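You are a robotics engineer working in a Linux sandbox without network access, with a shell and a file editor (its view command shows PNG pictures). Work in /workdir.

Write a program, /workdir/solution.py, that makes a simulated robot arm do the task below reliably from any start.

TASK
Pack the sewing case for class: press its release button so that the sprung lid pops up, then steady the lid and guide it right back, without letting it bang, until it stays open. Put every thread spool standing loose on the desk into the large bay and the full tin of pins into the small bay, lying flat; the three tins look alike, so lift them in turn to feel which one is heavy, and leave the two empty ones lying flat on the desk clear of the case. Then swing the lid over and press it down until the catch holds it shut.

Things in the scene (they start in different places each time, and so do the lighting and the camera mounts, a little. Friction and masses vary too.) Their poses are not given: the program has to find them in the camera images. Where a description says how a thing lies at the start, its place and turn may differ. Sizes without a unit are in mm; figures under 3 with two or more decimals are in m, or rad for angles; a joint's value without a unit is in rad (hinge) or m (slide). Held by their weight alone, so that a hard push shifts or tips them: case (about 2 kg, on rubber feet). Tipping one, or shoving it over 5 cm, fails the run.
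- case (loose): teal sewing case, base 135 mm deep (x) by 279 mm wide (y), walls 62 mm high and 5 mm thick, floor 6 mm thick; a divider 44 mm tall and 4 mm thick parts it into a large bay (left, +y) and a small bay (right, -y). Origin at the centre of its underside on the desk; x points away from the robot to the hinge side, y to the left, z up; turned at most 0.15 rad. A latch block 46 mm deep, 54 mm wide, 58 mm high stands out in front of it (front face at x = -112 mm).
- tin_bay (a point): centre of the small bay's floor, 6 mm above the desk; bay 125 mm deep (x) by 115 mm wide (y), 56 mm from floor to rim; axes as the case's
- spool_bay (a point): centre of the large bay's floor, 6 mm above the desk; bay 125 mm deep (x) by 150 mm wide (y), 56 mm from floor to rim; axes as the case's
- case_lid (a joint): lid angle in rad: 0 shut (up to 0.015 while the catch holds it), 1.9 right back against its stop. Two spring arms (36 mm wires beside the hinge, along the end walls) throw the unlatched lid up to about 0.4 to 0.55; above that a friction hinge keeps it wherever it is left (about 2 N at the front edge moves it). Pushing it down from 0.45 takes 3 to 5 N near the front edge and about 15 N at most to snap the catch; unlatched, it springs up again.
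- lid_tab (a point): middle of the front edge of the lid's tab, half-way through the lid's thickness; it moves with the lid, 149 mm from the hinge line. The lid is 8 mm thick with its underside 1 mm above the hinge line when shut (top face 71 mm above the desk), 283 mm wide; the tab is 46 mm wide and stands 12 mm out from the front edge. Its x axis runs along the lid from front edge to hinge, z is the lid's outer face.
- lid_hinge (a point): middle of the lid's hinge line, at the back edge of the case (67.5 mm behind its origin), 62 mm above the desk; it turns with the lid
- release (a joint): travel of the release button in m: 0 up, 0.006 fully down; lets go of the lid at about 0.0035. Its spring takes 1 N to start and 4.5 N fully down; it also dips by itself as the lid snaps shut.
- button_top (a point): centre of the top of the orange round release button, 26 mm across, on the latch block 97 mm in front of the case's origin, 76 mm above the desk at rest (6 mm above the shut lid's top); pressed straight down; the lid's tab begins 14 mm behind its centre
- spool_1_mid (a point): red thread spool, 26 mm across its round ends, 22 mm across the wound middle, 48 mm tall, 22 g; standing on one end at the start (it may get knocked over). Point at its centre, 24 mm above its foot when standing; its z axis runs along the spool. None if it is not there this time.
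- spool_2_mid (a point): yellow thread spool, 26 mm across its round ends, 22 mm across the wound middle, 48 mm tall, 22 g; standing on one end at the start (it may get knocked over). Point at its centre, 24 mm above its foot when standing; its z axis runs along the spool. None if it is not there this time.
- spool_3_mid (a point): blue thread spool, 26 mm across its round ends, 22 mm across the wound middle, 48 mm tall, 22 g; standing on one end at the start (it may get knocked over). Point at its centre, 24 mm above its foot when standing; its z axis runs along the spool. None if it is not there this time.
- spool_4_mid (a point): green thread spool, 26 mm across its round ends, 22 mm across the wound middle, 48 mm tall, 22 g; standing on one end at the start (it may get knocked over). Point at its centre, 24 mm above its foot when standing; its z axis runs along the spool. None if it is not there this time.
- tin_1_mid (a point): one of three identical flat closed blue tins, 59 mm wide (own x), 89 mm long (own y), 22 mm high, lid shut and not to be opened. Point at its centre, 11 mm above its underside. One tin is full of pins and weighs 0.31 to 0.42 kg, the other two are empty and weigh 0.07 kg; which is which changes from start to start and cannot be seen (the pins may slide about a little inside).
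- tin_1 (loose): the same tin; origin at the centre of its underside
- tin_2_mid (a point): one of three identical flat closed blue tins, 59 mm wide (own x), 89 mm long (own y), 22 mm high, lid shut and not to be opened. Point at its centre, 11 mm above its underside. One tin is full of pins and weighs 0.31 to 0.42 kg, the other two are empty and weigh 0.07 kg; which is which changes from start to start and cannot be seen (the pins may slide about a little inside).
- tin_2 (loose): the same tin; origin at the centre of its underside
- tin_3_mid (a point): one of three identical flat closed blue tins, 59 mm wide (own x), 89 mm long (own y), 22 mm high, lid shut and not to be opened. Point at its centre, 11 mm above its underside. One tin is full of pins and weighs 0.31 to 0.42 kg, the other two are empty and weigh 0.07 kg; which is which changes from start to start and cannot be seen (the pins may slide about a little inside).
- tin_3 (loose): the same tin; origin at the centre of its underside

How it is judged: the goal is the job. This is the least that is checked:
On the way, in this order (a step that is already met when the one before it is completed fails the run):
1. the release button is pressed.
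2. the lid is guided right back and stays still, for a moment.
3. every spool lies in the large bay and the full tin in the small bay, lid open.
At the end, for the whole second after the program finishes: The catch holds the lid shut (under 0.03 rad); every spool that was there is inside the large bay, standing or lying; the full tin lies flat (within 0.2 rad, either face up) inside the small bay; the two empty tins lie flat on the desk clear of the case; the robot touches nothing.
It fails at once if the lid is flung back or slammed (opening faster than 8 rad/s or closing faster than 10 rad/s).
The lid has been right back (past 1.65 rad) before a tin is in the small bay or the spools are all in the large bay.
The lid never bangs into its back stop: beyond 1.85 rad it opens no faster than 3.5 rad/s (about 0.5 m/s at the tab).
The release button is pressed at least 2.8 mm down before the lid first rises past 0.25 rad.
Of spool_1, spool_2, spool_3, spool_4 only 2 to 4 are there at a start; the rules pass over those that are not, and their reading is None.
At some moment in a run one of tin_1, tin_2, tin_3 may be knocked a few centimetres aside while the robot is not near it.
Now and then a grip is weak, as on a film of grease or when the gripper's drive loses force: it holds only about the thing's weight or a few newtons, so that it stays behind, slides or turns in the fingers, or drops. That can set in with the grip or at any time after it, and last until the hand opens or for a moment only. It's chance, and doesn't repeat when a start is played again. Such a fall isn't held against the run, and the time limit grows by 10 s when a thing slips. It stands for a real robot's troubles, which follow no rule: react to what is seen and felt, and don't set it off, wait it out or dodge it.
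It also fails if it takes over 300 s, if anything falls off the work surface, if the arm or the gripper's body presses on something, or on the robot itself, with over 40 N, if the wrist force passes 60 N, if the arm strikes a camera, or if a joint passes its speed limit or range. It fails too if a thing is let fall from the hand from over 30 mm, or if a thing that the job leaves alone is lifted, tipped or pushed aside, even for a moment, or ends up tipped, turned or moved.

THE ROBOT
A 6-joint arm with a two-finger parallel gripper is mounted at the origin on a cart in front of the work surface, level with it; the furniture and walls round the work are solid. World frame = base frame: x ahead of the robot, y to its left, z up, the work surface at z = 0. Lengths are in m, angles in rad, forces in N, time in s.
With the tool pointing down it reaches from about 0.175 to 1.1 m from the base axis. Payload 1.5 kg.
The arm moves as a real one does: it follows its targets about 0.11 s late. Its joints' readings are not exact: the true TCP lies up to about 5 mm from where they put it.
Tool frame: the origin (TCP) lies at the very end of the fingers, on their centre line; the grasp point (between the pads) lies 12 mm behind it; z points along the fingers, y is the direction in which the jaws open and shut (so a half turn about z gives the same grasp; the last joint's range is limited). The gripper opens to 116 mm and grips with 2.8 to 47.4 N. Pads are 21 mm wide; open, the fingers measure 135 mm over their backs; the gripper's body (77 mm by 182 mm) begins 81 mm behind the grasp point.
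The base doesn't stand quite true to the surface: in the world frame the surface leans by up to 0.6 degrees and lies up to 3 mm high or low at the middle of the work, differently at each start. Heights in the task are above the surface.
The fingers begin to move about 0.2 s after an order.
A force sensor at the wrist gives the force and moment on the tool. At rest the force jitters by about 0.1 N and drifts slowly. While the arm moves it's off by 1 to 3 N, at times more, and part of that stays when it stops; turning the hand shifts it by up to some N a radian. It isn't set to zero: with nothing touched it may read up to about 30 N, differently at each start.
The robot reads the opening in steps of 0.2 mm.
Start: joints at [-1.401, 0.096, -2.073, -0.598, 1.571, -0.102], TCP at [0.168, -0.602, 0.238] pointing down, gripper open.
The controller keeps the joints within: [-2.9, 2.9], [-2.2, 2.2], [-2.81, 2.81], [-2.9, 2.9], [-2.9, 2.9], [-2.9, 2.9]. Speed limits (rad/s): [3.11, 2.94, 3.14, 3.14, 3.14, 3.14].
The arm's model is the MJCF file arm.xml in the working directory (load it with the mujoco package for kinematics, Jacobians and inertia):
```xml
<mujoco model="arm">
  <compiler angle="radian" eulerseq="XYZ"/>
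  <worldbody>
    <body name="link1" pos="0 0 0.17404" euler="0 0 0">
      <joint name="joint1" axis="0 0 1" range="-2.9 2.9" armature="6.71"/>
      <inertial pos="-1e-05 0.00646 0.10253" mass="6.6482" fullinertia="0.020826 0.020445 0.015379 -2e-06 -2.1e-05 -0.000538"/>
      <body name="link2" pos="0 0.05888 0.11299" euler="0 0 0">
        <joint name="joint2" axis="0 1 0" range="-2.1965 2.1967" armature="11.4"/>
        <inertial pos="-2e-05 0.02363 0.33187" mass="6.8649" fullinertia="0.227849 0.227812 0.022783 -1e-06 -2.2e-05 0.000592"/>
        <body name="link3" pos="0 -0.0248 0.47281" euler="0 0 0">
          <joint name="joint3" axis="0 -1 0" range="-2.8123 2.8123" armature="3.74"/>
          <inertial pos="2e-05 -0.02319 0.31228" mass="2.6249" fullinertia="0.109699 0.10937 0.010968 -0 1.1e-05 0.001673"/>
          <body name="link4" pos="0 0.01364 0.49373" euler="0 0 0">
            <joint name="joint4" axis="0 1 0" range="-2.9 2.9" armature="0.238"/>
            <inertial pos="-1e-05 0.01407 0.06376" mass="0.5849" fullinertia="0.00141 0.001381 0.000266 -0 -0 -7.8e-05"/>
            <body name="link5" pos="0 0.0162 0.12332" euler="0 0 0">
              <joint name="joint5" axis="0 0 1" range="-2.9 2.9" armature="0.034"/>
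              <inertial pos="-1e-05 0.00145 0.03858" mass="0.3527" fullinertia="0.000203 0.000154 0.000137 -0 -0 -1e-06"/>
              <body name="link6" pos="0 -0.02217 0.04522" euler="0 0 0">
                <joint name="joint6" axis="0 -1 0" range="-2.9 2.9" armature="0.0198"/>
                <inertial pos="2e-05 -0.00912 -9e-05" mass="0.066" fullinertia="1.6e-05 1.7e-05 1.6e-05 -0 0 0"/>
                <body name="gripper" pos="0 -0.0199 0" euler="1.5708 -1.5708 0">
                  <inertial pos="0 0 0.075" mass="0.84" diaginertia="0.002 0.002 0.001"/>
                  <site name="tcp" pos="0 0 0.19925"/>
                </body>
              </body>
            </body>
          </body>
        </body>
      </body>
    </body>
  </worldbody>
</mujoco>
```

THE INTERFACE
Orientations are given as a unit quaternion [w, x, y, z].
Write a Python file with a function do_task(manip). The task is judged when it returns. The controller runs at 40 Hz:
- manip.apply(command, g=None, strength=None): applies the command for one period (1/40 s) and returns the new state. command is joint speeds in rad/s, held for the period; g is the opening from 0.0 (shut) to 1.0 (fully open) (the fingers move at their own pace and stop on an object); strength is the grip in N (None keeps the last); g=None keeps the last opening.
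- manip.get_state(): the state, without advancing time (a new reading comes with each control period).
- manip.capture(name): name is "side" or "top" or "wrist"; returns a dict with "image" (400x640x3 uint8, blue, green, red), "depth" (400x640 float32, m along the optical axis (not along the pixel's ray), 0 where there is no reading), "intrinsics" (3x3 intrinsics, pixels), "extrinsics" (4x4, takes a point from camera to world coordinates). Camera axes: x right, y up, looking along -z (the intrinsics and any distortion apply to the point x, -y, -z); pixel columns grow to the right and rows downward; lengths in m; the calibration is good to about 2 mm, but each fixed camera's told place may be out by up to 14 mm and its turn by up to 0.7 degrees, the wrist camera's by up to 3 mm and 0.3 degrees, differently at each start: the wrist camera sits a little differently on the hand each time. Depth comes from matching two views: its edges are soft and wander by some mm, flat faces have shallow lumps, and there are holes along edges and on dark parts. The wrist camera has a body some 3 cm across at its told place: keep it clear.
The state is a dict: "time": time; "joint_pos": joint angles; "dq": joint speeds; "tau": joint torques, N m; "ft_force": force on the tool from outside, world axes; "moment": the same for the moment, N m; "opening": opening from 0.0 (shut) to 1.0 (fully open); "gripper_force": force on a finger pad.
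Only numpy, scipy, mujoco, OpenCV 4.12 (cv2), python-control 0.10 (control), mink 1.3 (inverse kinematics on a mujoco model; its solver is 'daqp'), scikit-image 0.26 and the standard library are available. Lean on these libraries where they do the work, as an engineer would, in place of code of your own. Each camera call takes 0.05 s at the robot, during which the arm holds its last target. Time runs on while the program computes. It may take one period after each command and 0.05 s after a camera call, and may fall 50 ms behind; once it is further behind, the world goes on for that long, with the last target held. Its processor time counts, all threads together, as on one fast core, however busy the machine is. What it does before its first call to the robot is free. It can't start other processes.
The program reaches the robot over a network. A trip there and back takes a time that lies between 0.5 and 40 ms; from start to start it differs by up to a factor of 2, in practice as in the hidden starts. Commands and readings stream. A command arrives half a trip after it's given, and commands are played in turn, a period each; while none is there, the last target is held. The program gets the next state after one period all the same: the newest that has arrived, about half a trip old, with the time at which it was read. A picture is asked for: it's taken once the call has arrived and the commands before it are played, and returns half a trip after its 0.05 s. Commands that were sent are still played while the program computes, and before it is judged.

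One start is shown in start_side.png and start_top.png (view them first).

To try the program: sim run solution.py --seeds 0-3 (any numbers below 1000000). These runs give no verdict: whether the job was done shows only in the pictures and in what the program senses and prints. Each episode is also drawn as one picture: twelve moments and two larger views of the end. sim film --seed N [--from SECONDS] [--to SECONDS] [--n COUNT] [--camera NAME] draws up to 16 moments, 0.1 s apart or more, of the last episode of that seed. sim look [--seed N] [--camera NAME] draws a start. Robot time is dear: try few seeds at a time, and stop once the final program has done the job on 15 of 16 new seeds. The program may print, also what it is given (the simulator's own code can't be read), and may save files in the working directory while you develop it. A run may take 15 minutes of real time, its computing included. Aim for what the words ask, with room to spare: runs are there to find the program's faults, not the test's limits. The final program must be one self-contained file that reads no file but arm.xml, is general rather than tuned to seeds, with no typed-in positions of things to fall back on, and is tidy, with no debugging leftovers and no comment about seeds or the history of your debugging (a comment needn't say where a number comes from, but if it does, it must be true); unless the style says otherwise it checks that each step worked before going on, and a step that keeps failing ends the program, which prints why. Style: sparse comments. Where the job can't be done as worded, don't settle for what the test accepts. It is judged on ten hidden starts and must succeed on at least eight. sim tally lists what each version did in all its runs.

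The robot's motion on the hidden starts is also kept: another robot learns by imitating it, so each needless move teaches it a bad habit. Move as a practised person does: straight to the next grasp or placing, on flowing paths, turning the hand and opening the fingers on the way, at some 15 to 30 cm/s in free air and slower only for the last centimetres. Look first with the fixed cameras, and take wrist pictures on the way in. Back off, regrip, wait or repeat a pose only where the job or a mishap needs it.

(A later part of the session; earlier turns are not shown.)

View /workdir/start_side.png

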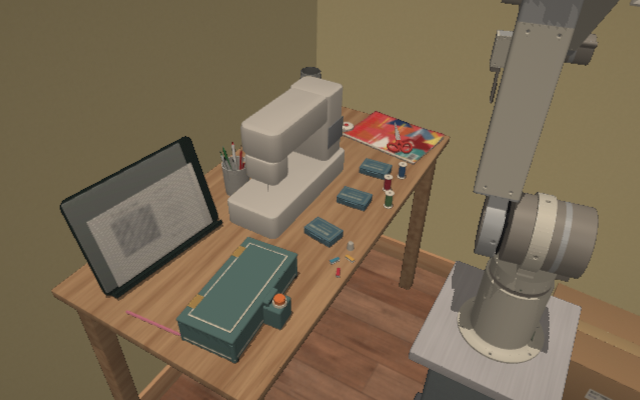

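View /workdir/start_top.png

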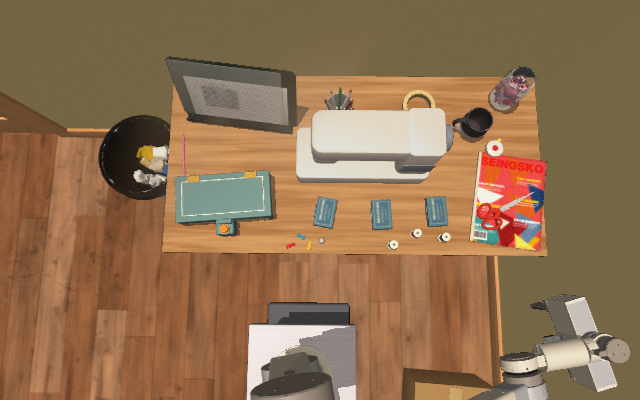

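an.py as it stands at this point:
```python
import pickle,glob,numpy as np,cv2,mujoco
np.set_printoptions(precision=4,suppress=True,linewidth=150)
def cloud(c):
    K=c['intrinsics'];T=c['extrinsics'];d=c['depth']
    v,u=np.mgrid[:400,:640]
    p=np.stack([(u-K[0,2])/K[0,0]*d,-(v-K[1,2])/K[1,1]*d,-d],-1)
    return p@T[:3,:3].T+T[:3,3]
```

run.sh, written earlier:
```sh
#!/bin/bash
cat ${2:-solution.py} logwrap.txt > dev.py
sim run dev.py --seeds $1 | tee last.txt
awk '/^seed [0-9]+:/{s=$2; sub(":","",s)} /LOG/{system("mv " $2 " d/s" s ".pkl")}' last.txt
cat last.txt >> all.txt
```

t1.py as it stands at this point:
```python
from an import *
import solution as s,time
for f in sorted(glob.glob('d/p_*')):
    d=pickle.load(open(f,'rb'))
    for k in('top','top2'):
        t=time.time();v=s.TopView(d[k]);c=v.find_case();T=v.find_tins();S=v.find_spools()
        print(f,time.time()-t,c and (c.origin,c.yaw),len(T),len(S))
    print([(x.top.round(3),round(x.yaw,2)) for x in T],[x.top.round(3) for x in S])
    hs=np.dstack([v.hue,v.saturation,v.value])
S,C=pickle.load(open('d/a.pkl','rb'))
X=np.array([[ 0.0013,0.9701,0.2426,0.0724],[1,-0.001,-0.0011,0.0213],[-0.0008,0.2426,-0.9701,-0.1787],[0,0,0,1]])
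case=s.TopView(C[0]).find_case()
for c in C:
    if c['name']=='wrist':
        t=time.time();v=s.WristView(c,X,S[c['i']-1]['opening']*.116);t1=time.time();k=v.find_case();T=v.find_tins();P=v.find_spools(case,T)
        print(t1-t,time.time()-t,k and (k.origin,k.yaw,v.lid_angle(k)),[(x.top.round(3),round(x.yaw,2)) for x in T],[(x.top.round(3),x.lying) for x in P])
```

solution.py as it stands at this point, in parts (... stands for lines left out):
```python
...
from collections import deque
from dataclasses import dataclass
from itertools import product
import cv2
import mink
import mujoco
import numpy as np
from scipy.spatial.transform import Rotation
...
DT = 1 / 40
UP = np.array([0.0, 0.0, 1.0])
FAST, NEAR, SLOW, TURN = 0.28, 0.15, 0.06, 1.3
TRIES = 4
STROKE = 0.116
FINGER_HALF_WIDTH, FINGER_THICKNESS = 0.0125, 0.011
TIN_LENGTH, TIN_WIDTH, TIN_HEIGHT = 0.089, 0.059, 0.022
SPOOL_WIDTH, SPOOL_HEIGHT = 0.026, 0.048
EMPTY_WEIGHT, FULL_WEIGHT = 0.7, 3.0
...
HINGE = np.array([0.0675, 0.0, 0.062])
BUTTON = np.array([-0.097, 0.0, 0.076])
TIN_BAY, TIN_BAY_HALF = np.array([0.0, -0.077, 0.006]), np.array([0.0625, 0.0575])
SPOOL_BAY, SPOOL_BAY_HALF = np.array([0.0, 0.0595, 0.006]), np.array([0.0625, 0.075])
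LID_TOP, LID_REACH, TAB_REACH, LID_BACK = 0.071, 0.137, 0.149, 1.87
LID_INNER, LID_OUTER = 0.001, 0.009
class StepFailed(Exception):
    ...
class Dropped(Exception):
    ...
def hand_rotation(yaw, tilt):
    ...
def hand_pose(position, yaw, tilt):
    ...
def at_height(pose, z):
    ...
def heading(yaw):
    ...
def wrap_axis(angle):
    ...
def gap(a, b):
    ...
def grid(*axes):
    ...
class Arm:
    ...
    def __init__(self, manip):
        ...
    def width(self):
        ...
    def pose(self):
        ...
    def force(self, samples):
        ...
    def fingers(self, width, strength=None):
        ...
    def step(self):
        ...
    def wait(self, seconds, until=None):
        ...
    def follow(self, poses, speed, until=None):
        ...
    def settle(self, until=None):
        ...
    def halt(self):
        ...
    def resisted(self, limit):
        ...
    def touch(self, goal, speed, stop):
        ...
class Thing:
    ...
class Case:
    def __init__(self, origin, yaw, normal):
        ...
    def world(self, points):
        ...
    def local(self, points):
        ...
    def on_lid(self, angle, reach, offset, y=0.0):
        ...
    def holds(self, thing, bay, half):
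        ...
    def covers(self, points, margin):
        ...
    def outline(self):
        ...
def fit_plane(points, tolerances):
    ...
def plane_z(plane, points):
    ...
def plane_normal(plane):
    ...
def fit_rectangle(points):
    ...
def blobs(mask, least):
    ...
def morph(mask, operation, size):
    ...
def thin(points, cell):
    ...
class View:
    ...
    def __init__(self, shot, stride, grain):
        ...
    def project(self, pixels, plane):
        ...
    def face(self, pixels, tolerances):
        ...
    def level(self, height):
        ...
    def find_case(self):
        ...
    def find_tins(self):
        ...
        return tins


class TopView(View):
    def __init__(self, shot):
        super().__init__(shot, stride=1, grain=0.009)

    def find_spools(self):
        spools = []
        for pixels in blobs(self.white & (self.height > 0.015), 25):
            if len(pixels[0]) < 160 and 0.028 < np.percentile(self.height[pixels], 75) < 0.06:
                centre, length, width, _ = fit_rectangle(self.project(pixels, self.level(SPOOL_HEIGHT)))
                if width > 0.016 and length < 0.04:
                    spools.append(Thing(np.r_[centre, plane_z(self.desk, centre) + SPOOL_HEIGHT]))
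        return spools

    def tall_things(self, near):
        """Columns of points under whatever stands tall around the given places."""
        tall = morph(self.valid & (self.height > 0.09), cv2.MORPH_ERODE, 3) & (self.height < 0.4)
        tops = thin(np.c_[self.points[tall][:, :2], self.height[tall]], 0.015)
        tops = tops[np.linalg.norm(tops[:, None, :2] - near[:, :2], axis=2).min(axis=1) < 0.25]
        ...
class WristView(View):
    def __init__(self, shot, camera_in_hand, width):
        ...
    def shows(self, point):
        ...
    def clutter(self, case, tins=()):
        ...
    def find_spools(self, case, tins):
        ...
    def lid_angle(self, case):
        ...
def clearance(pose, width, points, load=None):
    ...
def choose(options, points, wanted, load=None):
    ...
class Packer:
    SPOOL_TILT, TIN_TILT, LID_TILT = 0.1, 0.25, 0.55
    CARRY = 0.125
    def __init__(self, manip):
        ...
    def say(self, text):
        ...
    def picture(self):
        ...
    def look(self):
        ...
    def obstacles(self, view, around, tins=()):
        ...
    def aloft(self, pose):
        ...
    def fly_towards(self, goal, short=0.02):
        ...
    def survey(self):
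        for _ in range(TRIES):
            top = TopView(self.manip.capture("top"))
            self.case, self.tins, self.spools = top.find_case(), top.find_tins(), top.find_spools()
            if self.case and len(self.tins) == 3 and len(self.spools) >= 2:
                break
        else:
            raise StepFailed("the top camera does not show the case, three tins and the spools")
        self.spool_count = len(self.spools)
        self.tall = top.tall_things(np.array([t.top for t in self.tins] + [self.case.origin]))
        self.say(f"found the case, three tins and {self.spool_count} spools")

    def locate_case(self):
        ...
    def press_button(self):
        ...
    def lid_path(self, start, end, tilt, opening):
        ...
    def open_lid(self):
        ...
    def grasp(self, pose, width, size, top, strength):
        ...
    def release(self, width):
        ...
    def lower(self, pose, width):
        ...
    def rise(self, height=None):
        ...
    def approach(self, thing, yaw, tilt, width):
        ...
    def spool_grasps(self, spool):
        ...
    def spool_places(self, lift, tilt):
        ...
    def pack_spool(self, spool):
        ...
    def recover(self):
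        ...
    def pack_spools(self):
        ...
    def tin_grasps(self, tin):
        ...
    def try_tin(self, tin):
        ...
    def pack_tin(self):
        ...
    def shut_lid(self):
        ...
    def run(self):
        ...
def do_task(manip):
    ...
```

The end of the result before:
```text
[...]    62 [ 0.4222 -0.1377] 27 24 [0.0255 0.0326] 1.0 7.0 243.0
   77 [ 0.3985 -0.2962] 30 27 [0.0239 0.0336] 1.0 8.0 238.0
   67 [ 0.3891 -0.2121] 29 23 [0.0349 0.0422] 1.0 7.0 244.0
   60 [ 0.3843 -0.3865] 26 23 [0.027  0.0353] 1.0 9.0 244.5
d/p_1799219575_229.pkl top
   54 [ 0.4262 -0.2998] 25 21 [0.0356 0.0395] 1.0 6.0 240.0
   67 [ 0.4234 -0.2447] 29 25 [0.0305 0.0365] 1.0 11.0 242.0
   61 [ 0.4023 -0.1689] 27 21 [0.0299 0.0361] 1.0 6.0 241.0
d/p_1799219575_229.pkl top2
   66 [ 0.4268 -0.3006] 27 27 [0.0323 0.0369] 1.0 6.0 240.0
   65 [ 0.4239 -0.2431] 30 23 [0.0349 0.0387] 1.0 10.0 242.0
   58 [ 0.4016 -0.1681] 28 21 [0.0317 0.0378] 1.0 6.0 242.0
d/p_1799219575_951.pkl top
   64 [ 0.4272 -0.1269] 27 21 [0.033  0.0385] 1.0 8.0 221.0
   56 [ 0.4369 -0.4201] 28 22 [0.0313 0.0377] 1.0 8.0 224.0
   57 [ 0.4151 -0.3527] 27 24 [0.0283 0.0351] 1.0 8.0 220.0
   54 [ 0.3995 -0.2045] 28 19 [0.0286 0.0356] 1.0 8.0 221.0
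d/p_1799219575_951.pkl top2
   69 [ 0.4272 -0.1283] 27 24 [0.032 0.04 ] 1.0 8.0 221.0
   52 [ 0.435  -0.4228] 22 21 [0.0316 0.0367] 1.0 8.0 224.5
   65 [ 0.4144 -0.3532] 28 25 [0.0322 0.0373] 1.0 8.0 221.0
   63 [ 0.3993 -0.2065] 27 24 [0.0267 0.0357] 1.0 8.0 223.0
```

```bash
cd /workdir; python - <<'E'
s=open('solution.py').read()
s=s.replace('''    def find_spools(self):
        spools = []
        for pixels in blobs(self.white & (self.height > 0.015), 25):
            if len(pixels[0]) < 160 and 0.028 < np.percentile(self.height[pixels], 75) < 0.06:
                centre, length, width, _ = fit_rectangle(self.project(pixels, self.level(SPOOL_HEIGHT)))
                if width > 0.016 and length < 0.04:
                    spools.append(Thing(np.r_[centre, plane_z(self.desk, centre) + SPOOL_HEIGHT]))
        return spools
''','''    def find_spools(self, case):
        spools = []
        for pixels in blobs(self.white & (self.value > 150) & (self.height > 0.005), 25):
            if len(pixels[0]) < 160 and 0.025 < np.percentile(self.height[pixels], 75) < 0.06:
                centre, length, width, _ = fit_rectangle(self.project(pixels, self.level(SPOOL_HEIGHT)))
                top = np.r_[centre, plane_z(self.desk, centre) + SPOOL_HEIGHT]
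                if width > 0.016 and length < 0.04 and not case.covers(top[None], 0.01)[0]:
                    spools.append(Thing(top))
        return spools
''')
s=s.replace('''            self.case, self.tins, self.spools = top.find_case(), top.find_tins(), top.find_spools()
            if self.case and len(self.tins) == 3 and len(self.spools) >= 2:
                break
        else:
            raise StepFailed("the top camera does not show the case, three tins and the spools")
''','''            self.case, self.tins = top.find_case(), top.find_tins()
            if self.case and len(self.tins) == 3:
                break
        else:
            raise StepFailed("the top camera does not show the case and three tins")
        self.spools = top.find_spools(self.case)
''')
open('solution.py','w').write(s)
E
python t1.py 2>&1 | head -1; sed -i 's/S=v.find_spools()/S=v.find_spools(c)/' t1.py; python t1.py | grep ^d/; ./run.sh 5
```

```text
Traceback (most recent call last):
d/p_1799219572_554.pkl 0.03136086463928223 (array([ 0.4836,  0.2117, -0.0032]), np.float64(0.12237439926277016)) 3 3
d/p_1799219572_554.pkl 0.023546457290649414 (array([ 0.4815,  0.2134, -0.0035]), np.float64(0.10781295846913785)) 3 3
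d/p_1799219572_674.pkl 0.015668630599975586 (array([0.5307, 0.1833, 0.0053]), np.float64(0.035883623942431164)) 3 2
d/p_1799219572_674.pkl 0.012344121932983398 (array([0.5288, 0.1814, 0.0053]), np.float64(0.03603420073493968)) 3 2
d/p_1799219572_821.pkl 0.014687299728393555 (array([0.5172, 0.2103, 0.0105]), np.float64(-0.14557384466396606)) 3 3
d/p_1799219572_821.pkl 0.015061616897583008 (array([0.5192, 0.21  , 0.0105]), np.float64(-0.1274194749870592)) 3 2
d/p_1799219573_752.pkl 0.012745380401611328 (array([ 0.4794,  0.2649, -0.0108]), np.float64(-0.14361056230835967)) 3 4
d/p_1799219573_752.pkl 0.012763738632202148 (array([ 0.4773,  0.2638, -0.0106]), np.float64(-0.1522332121277632)) 3 4
d/p_1799219575_229.pkl 0.012645483016967773 (array([ 0.5761,  0.2111, -0.008 ]), np.float64(0.07321460935829283)) 3 3
d/p_1799219575_229.pkl 0.012901782989501953 (array([ 0.5747,  0.211 , -0.0079]), np.float64(0.052635177676327416)) 3 3
d/p_1799219575_951.pkl 0.012408971786499023 (array([0.484 , 0.2587, 0.0114]), np.float64(-0.02976681729408792)) 3 4
d/p_1799219575_951.pkl 0.012914896011352539 (array([0.483 , 0.2579, 0.0113]), np.float64(-0.02292968382752747)) 3 4
seed 5: ran (58.48 s, 0.05 s of it while the program computed)
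  peaks (forces smoothed over 0.04 s; joint_speed as a share of its limit): {'wrist_N': 42.13, 'joint_speed': 0.58}
  printed:
       0.0 s  found the case, three tins and 3 spools
       5.3 s  button pressed, lid at 0.5101286833131073
       8.1 s  lid guided back to 1.879968603465882
       9.5 s  spool at [ 0.405 -0.171  0.044] lying False room 0.016 pose [ 0.406 -0.171  0.023  0.066  0.1  ]
      13.3 s    place [0.015 0.09  0.034] room 0.000 seen packed 0
      17.8 s  spool at [ 0.427 -0.248  0.043] lying False room 0.010 pose [ 0.428 -0.248  0.022  0.066  0.1  ]
      21.8 s    place [0.015 0.09  0.034] room 0.000 seen packed 1
      25.6 s  spool at [ 0.429 -0.303  0.042] lying False room 0.014 pose [ 0.43  -0.303  0.021  0.066  0.1  ]
      29.9 s    place [0.015 0.09  0.034] room 0.000 seen packed 0
      33.0 s  tin at [ 0.49  -0.113  0.019] -0.18 room 0.004 pose [ 0.492 -0.113  0.006 -0.181  0.25 ] 0.083
      36.0 s  tin weighs 0.73 N
      38.0 s  tin at [ 0.496 -0.247  0.018] -0.28 room 0.005 pose [ 0.498 -0.247  0.005 -0.282  0.25 ] 0.083
      41.1 s  tin weighs 0.22 N
      43.4 s  tin at [ 0.448 -0.449  0.016] -0.13 room 0.005 pose [ 0.473 -0.453  0.003 -0.132  0.25 ] 0.083
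      46.5 s  tin weighs 2.94 N
      57.0 s  lid pressed down, now at 0.004944634348280796
      57.0 s  done
    LOG d/r_c1d495.pkl
seed 5 drawn, picture: /workdir/pics/film_8_5.png
1 run
```

View /workdir/pics/film_8_5.png

```bash
cd /workdir; cat > vw.py <<'E'
from an import *
import sys
S,C=pickle.load(open(f'd/s{sys.argv[1]}.pkl','rb'))
a,b=(float(sys.argv[2]),float(sys.argv[3])) if len(sys.argv)>2 else (0.3,999)
w=[]
for c in C:
    t=S[max(0,c['i']-1)]['time']
    if a<=t<=b:
        im=c['image'].copy();cv2.putText(im,f'{t:.1f}',(10,385),0,1,(255,255,255),2);w.append(im)
n=3 if len(w)>4 else 2
while len(w)%n:w.append(w[0]*0)
cv2.imwrite('m.png',np.vstack([np.hstack(w[i:i+n]) for i in range(0,len(w),n)]))
E
cat > pl.py <<'E'
from an import *
import sys,matplotlib;matplotlib.use('Agg');import matplotlib.pyplot as plt
m=mujoco.MjModel.from_xml_path('arm.xml');D=mujoco.MjData(m)
def fk(q): D.qpos[:]=q;mujoco.mj_kinematics(m,D);return D.site_xpos[0].copy()
S,C=pickle.load(open(f'd/s{sys.argv[1]}.pkl','rb'))
a,b=(float(sys.argv[2]),float(sys.argv[3])) if len(sys.argv)>2 else (0,999)
g=lambda k:np.array([s[k] for s in S]);t=g('time');k=(t>a)&(t<b)
P=np.array([fk(q) for q in g('joint_pos')]);Pc=np.array([fk(q) for q in S[0]['joint_pos']+np.cumsum(g('cmd'),0)/40])
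f,ax=plt.subplots(5,1,figsize=(18,13),sharex=True)
ax[0].plot(t[k],P[k,2],t[k],Pc[k,2]);ax[0].set_ylabel('z')
ax[1].plot(t[k],(np.linalg.norm(np.gradient(P,axis=0),axis=1)/np.maximum(np.gradient(t),.01))[k]);ax[1].set_ylabel('speed')
F=g('ft_force');ax[2].plot(t[k],(F-F[k][0])[k]);ax[2].legend('xyz');ax[2].set_ylim(-12,25)
ax[3].plot(t[k],g('opening')[k]*116,t[k],g('gripper_force')[k])
M=g('moment');ax[4].plot(t[k],(M-M[k][0])[k])
for x in ax:x.grid()
plt.tight_layout();plt.savefig('m2.png',dpi=90)
E
python vw.py 5; python pl.py 5
```

View /workdir/m.png

View /workdir/m2.png

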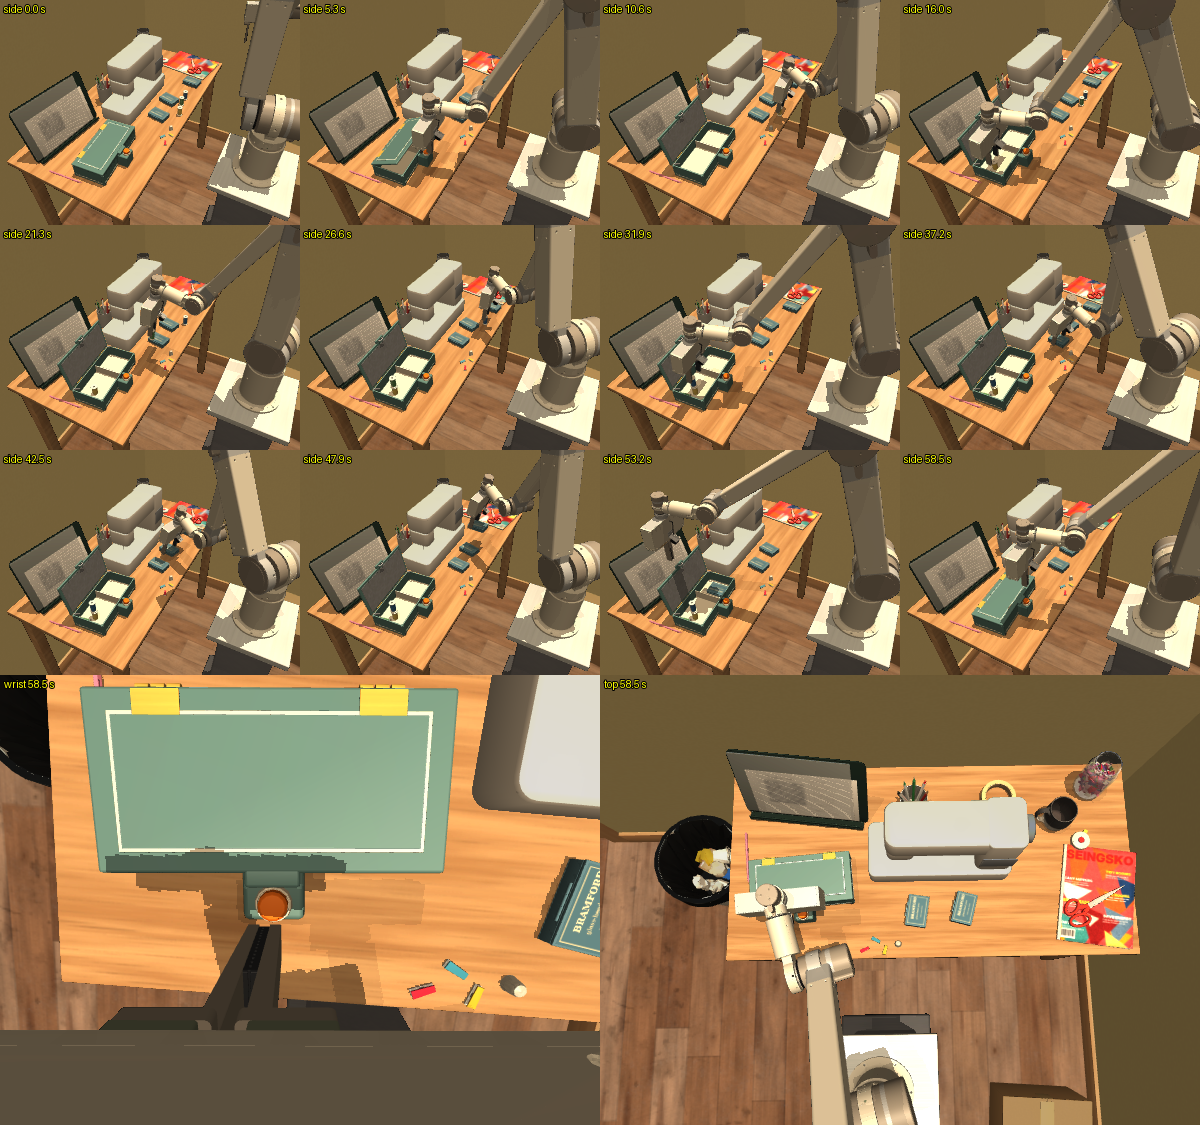

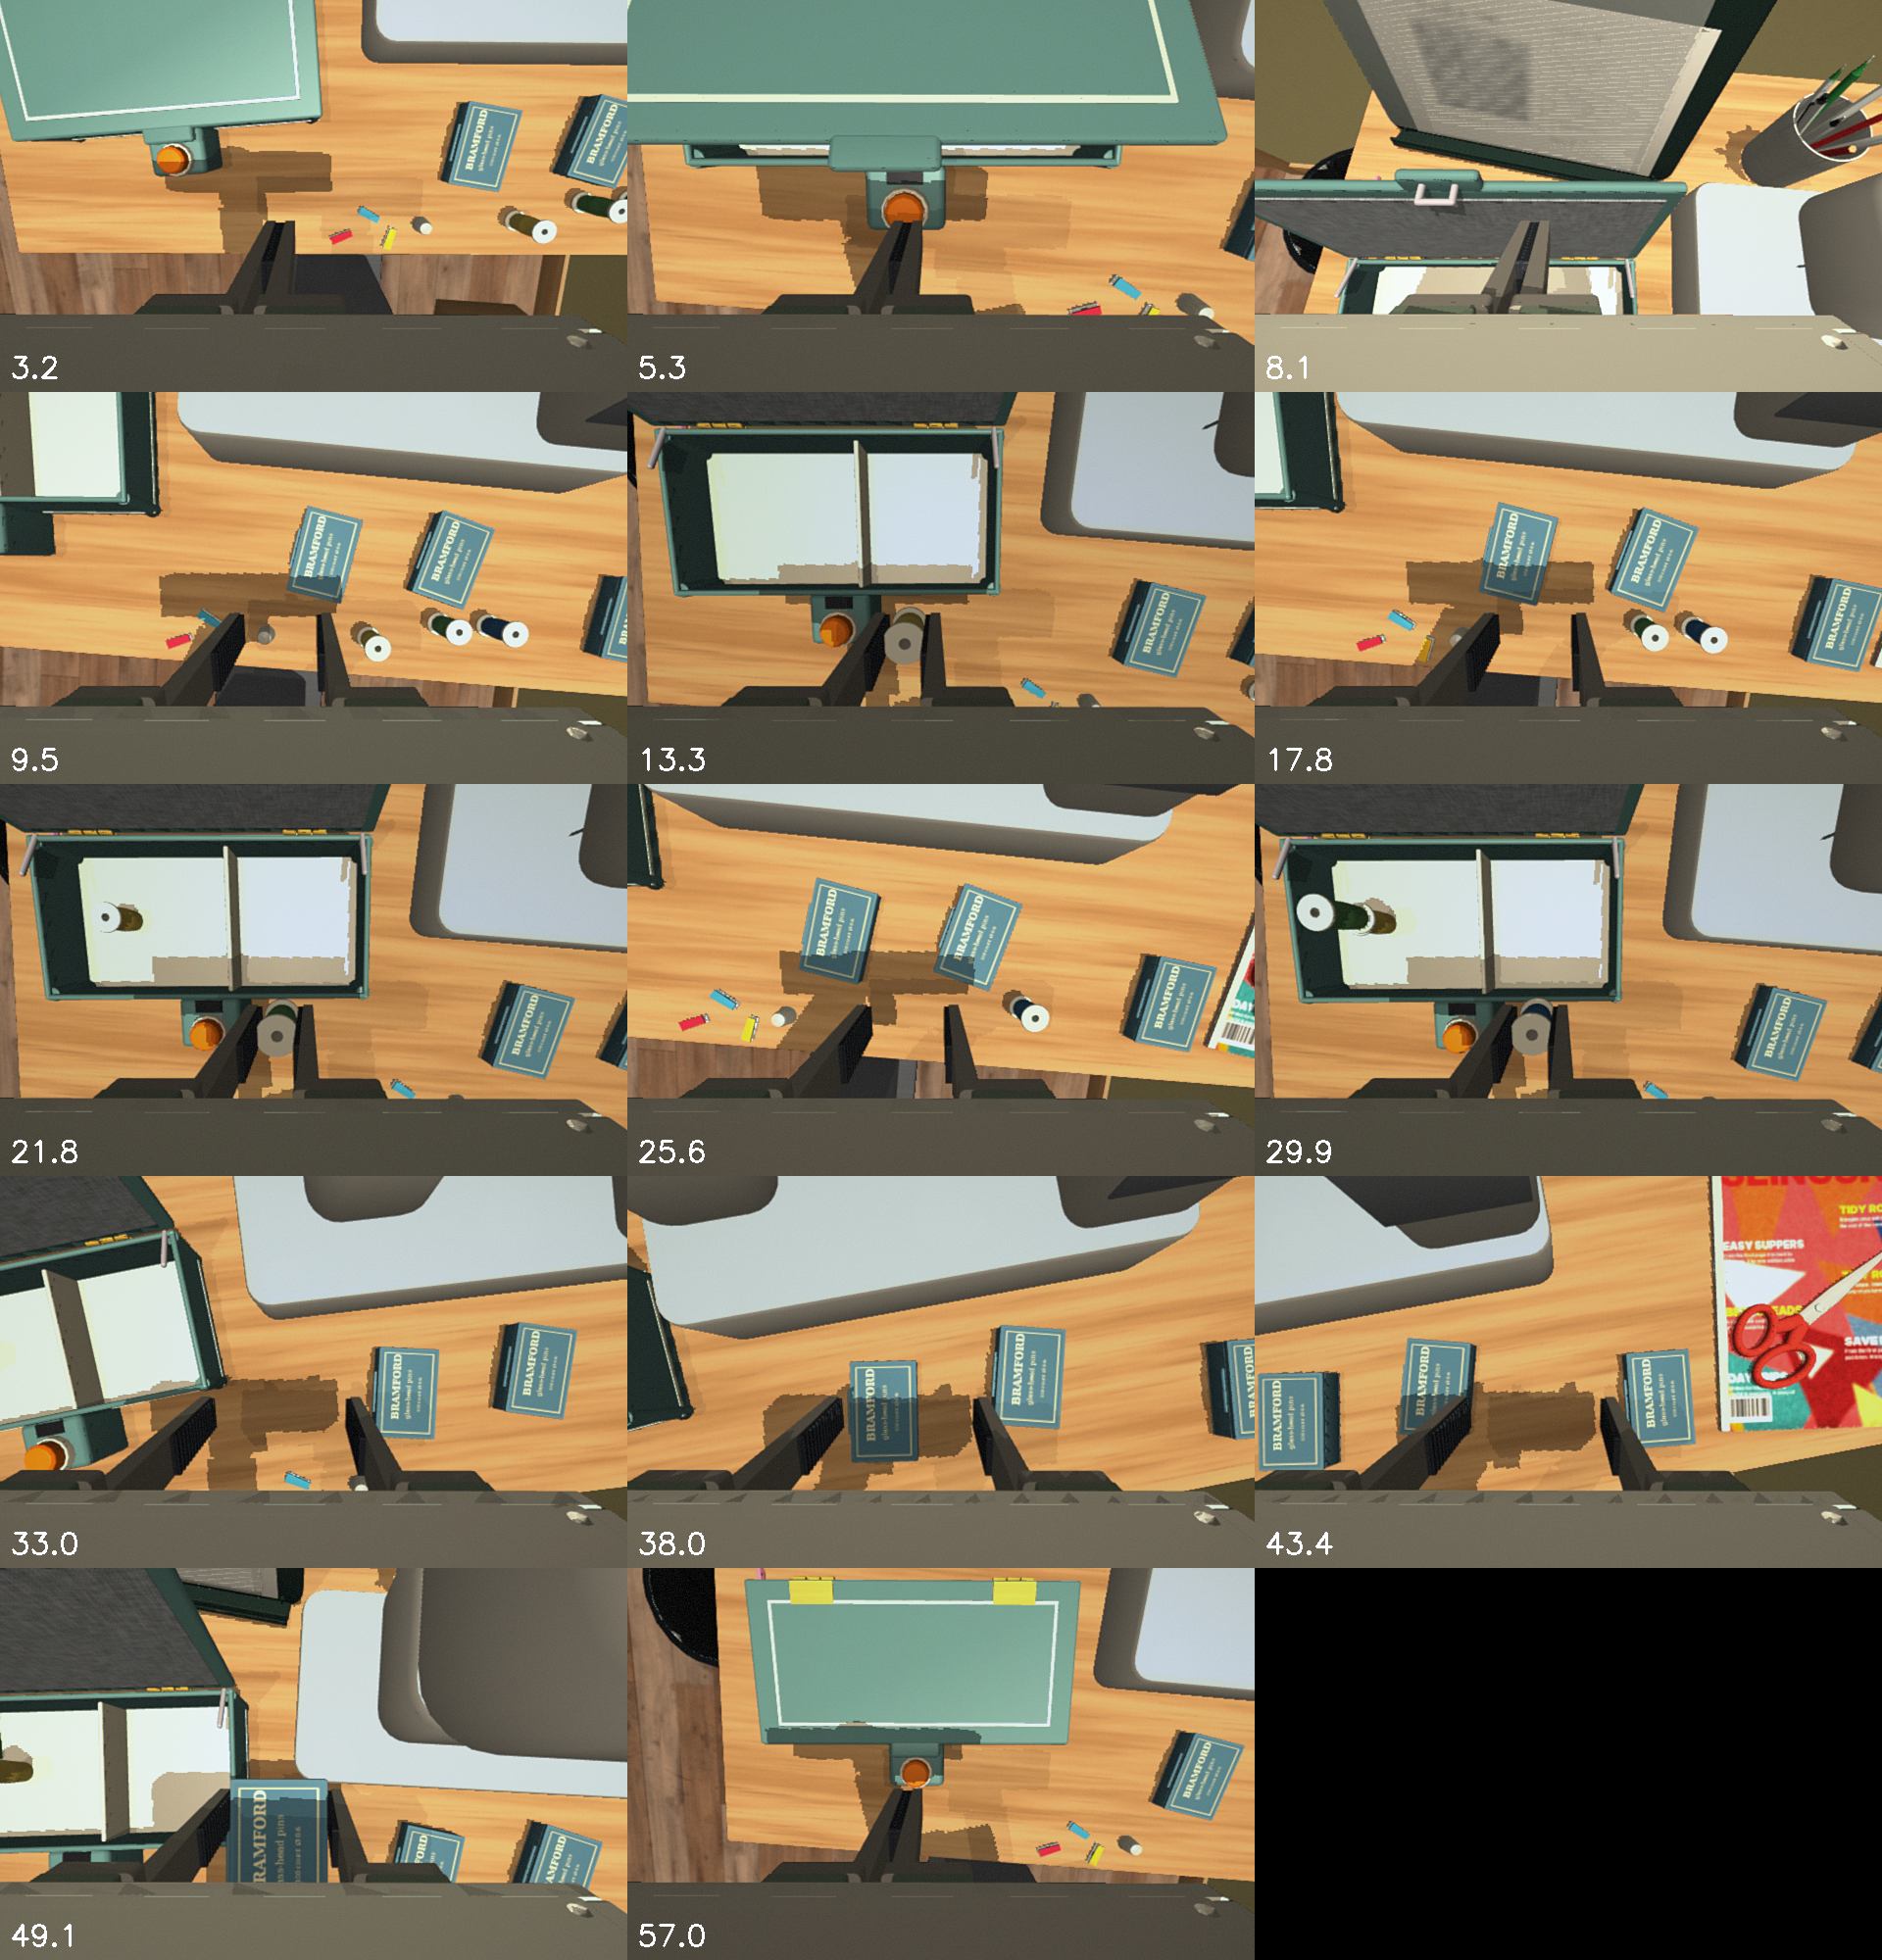

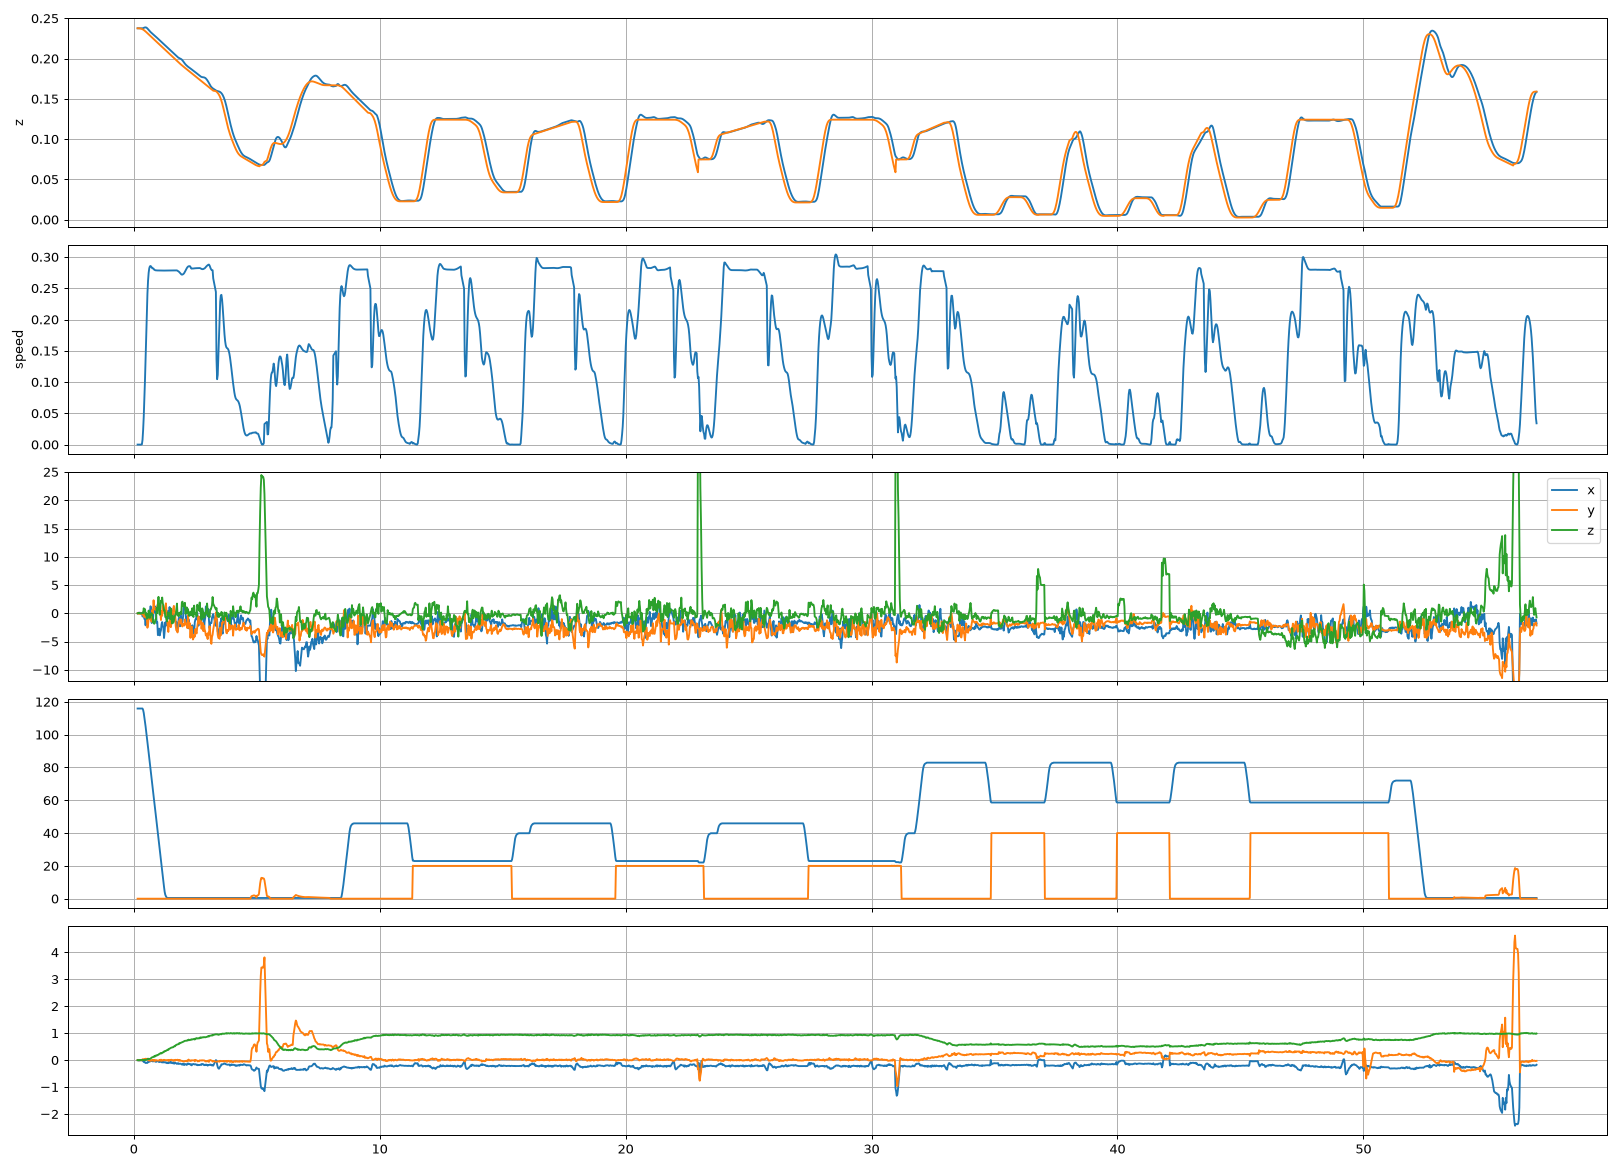

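```bash
cd /workdir; cat > pl2.py <<'E'
from an import *
import sys,matplotlib;matplotlib.use('Agg');import matplotlib.pyplot as plt
m=mujoco.MjModel.from_xml_path('arm.xml');D=mujoco.MjData(m)
def fk(q): D.qpos[:]=q;mujoco.mj_kinematics(m,D);return D.site_xpos[0].copy()
S,C=pickle.load(open(f'd/s{sys.argv[1]}.pkl','rb'))
R=[tuple(map(float,x.split('-'))) for x in sys.argv[2:]]
g=lambda k:np.array([s[k] for s in S]);t=g('time')
P=np.array([fk(q) for q in g('joint_pos')]);Pc=np.array([fk(q) for q in S[0]['joint_pos']+np.cumsum(g('cmd'),0)/40])
f,ax=plt.subplots(4,len(R),figsize=(20,12),squeeze=False);F=g('ft_force');M=g('moment')
for j,(a,b) in enumerate(R):
    k=(t>a)&(t<b)
    ax[0,j].plot(t[k],P[k,2]*1e3,'.-',t[k],Pc[k,2]*1e3);ax[1,j].plot(t[k],(F-F[k][0])[k],'.-');ax[2,j].plot(t[k],(M-M[k][0])[k]);ax[3,j].plot(t[k],g('opening')[k]*116,t[k],g('gripper_force')[k])
for x in ax.ravel():x.grid()
plt.tight_layout();plt.savefig('m2.png',dpi=90)
E
python pl2.py 5 4.4-8 34.3-37.5 44.8-47 49.3-51.5 54.7-56.6
cat > t3.py <<'E'
from an import *
import solution as s
S,C=pickle.load(open('d/s5.pkl','rb'))
X=np.array([[ 0.0013,0.9701,0.2426,0.0724],[1,-0.001,-0.0011,0.0213],[-0.0008,0.2426,-0.9701,-0.1787],[0,0,0,1]])
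V=[s.WristView(c,X,S[c['i']-1]['opening']*.116) for c in C[2:]]
case=V[0].find_case();print(case.origin,case.yaw);k=V[-1].find_case();print(k.origin,k.yaw);case=k;case.lid=1.88
out=[]
for v,c in zip(V,C[2:]):
    T=v.find_tins();im=c['image'][::2,::2].copy();im[v.clutter(case,T)]=(255,0,255);im[v.own]//=3;out.append(cv2.resize(im,None,fx=2,fy=2,interpolation=0))
    p=case.local(v.points[v.solid]);f=p[(abs(p[:,0])<.04)&(abs(p[:,1]-.05)<.04)];print(v.desk,len(f) and np.percentile(f[:,2],[5,50,95]))
w=[out[i] for i in (4,6,9,10,11,12)]
cv2.imwrite('m.png',np.vstack([np.hstack(w[i:i+3]) for i in (0,3)]))
E
python t3.py
```

View /workdir/m.png

View /workdir/m2.png

```text
[ 0.5662  0.2049 -0.0008] 0.06590910491858226
[ 0.5778  0.207  -0.0007] 0.06725664778540574
[-0.0044  0.0063 -0.001 ] [0.0698 0.0711 0.0723]
[-0.0038  0.0057 -0.0007] [0.1009 0.1133 0.1225]
[-0.006   0.0115  0.0014] [0.0138 0.0185 0.0247]
[-0.0045  0.01   -0.0007] 0
[-0.0047  0.0068 -0.0004] [0.0116 0.0127 0.014 ]
[-0.0048  0.0098 -0.0006] 0
[-0.004   0.0069 -0.0007] [0.0115 0.0128 0.0516]
[-0.0048  0.0101 -0.0006] 0
[-0.0044  0.0069 -0.0006] [0.0116 0.0131 0.1007]
[-0.0052  0.0099  0.    ] [0.0123 0.0135 0.0148]
[-0.0045  0.0115  0.0001] 0
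[-0.0031  0.012  -0.0001] 0
[-0.0054  0.0098  0.0003] [0.0126 0.0139 0.0293]
[-0.0039  0.0056 -0.0007] [0.0702 0.0714 0.0726]
```

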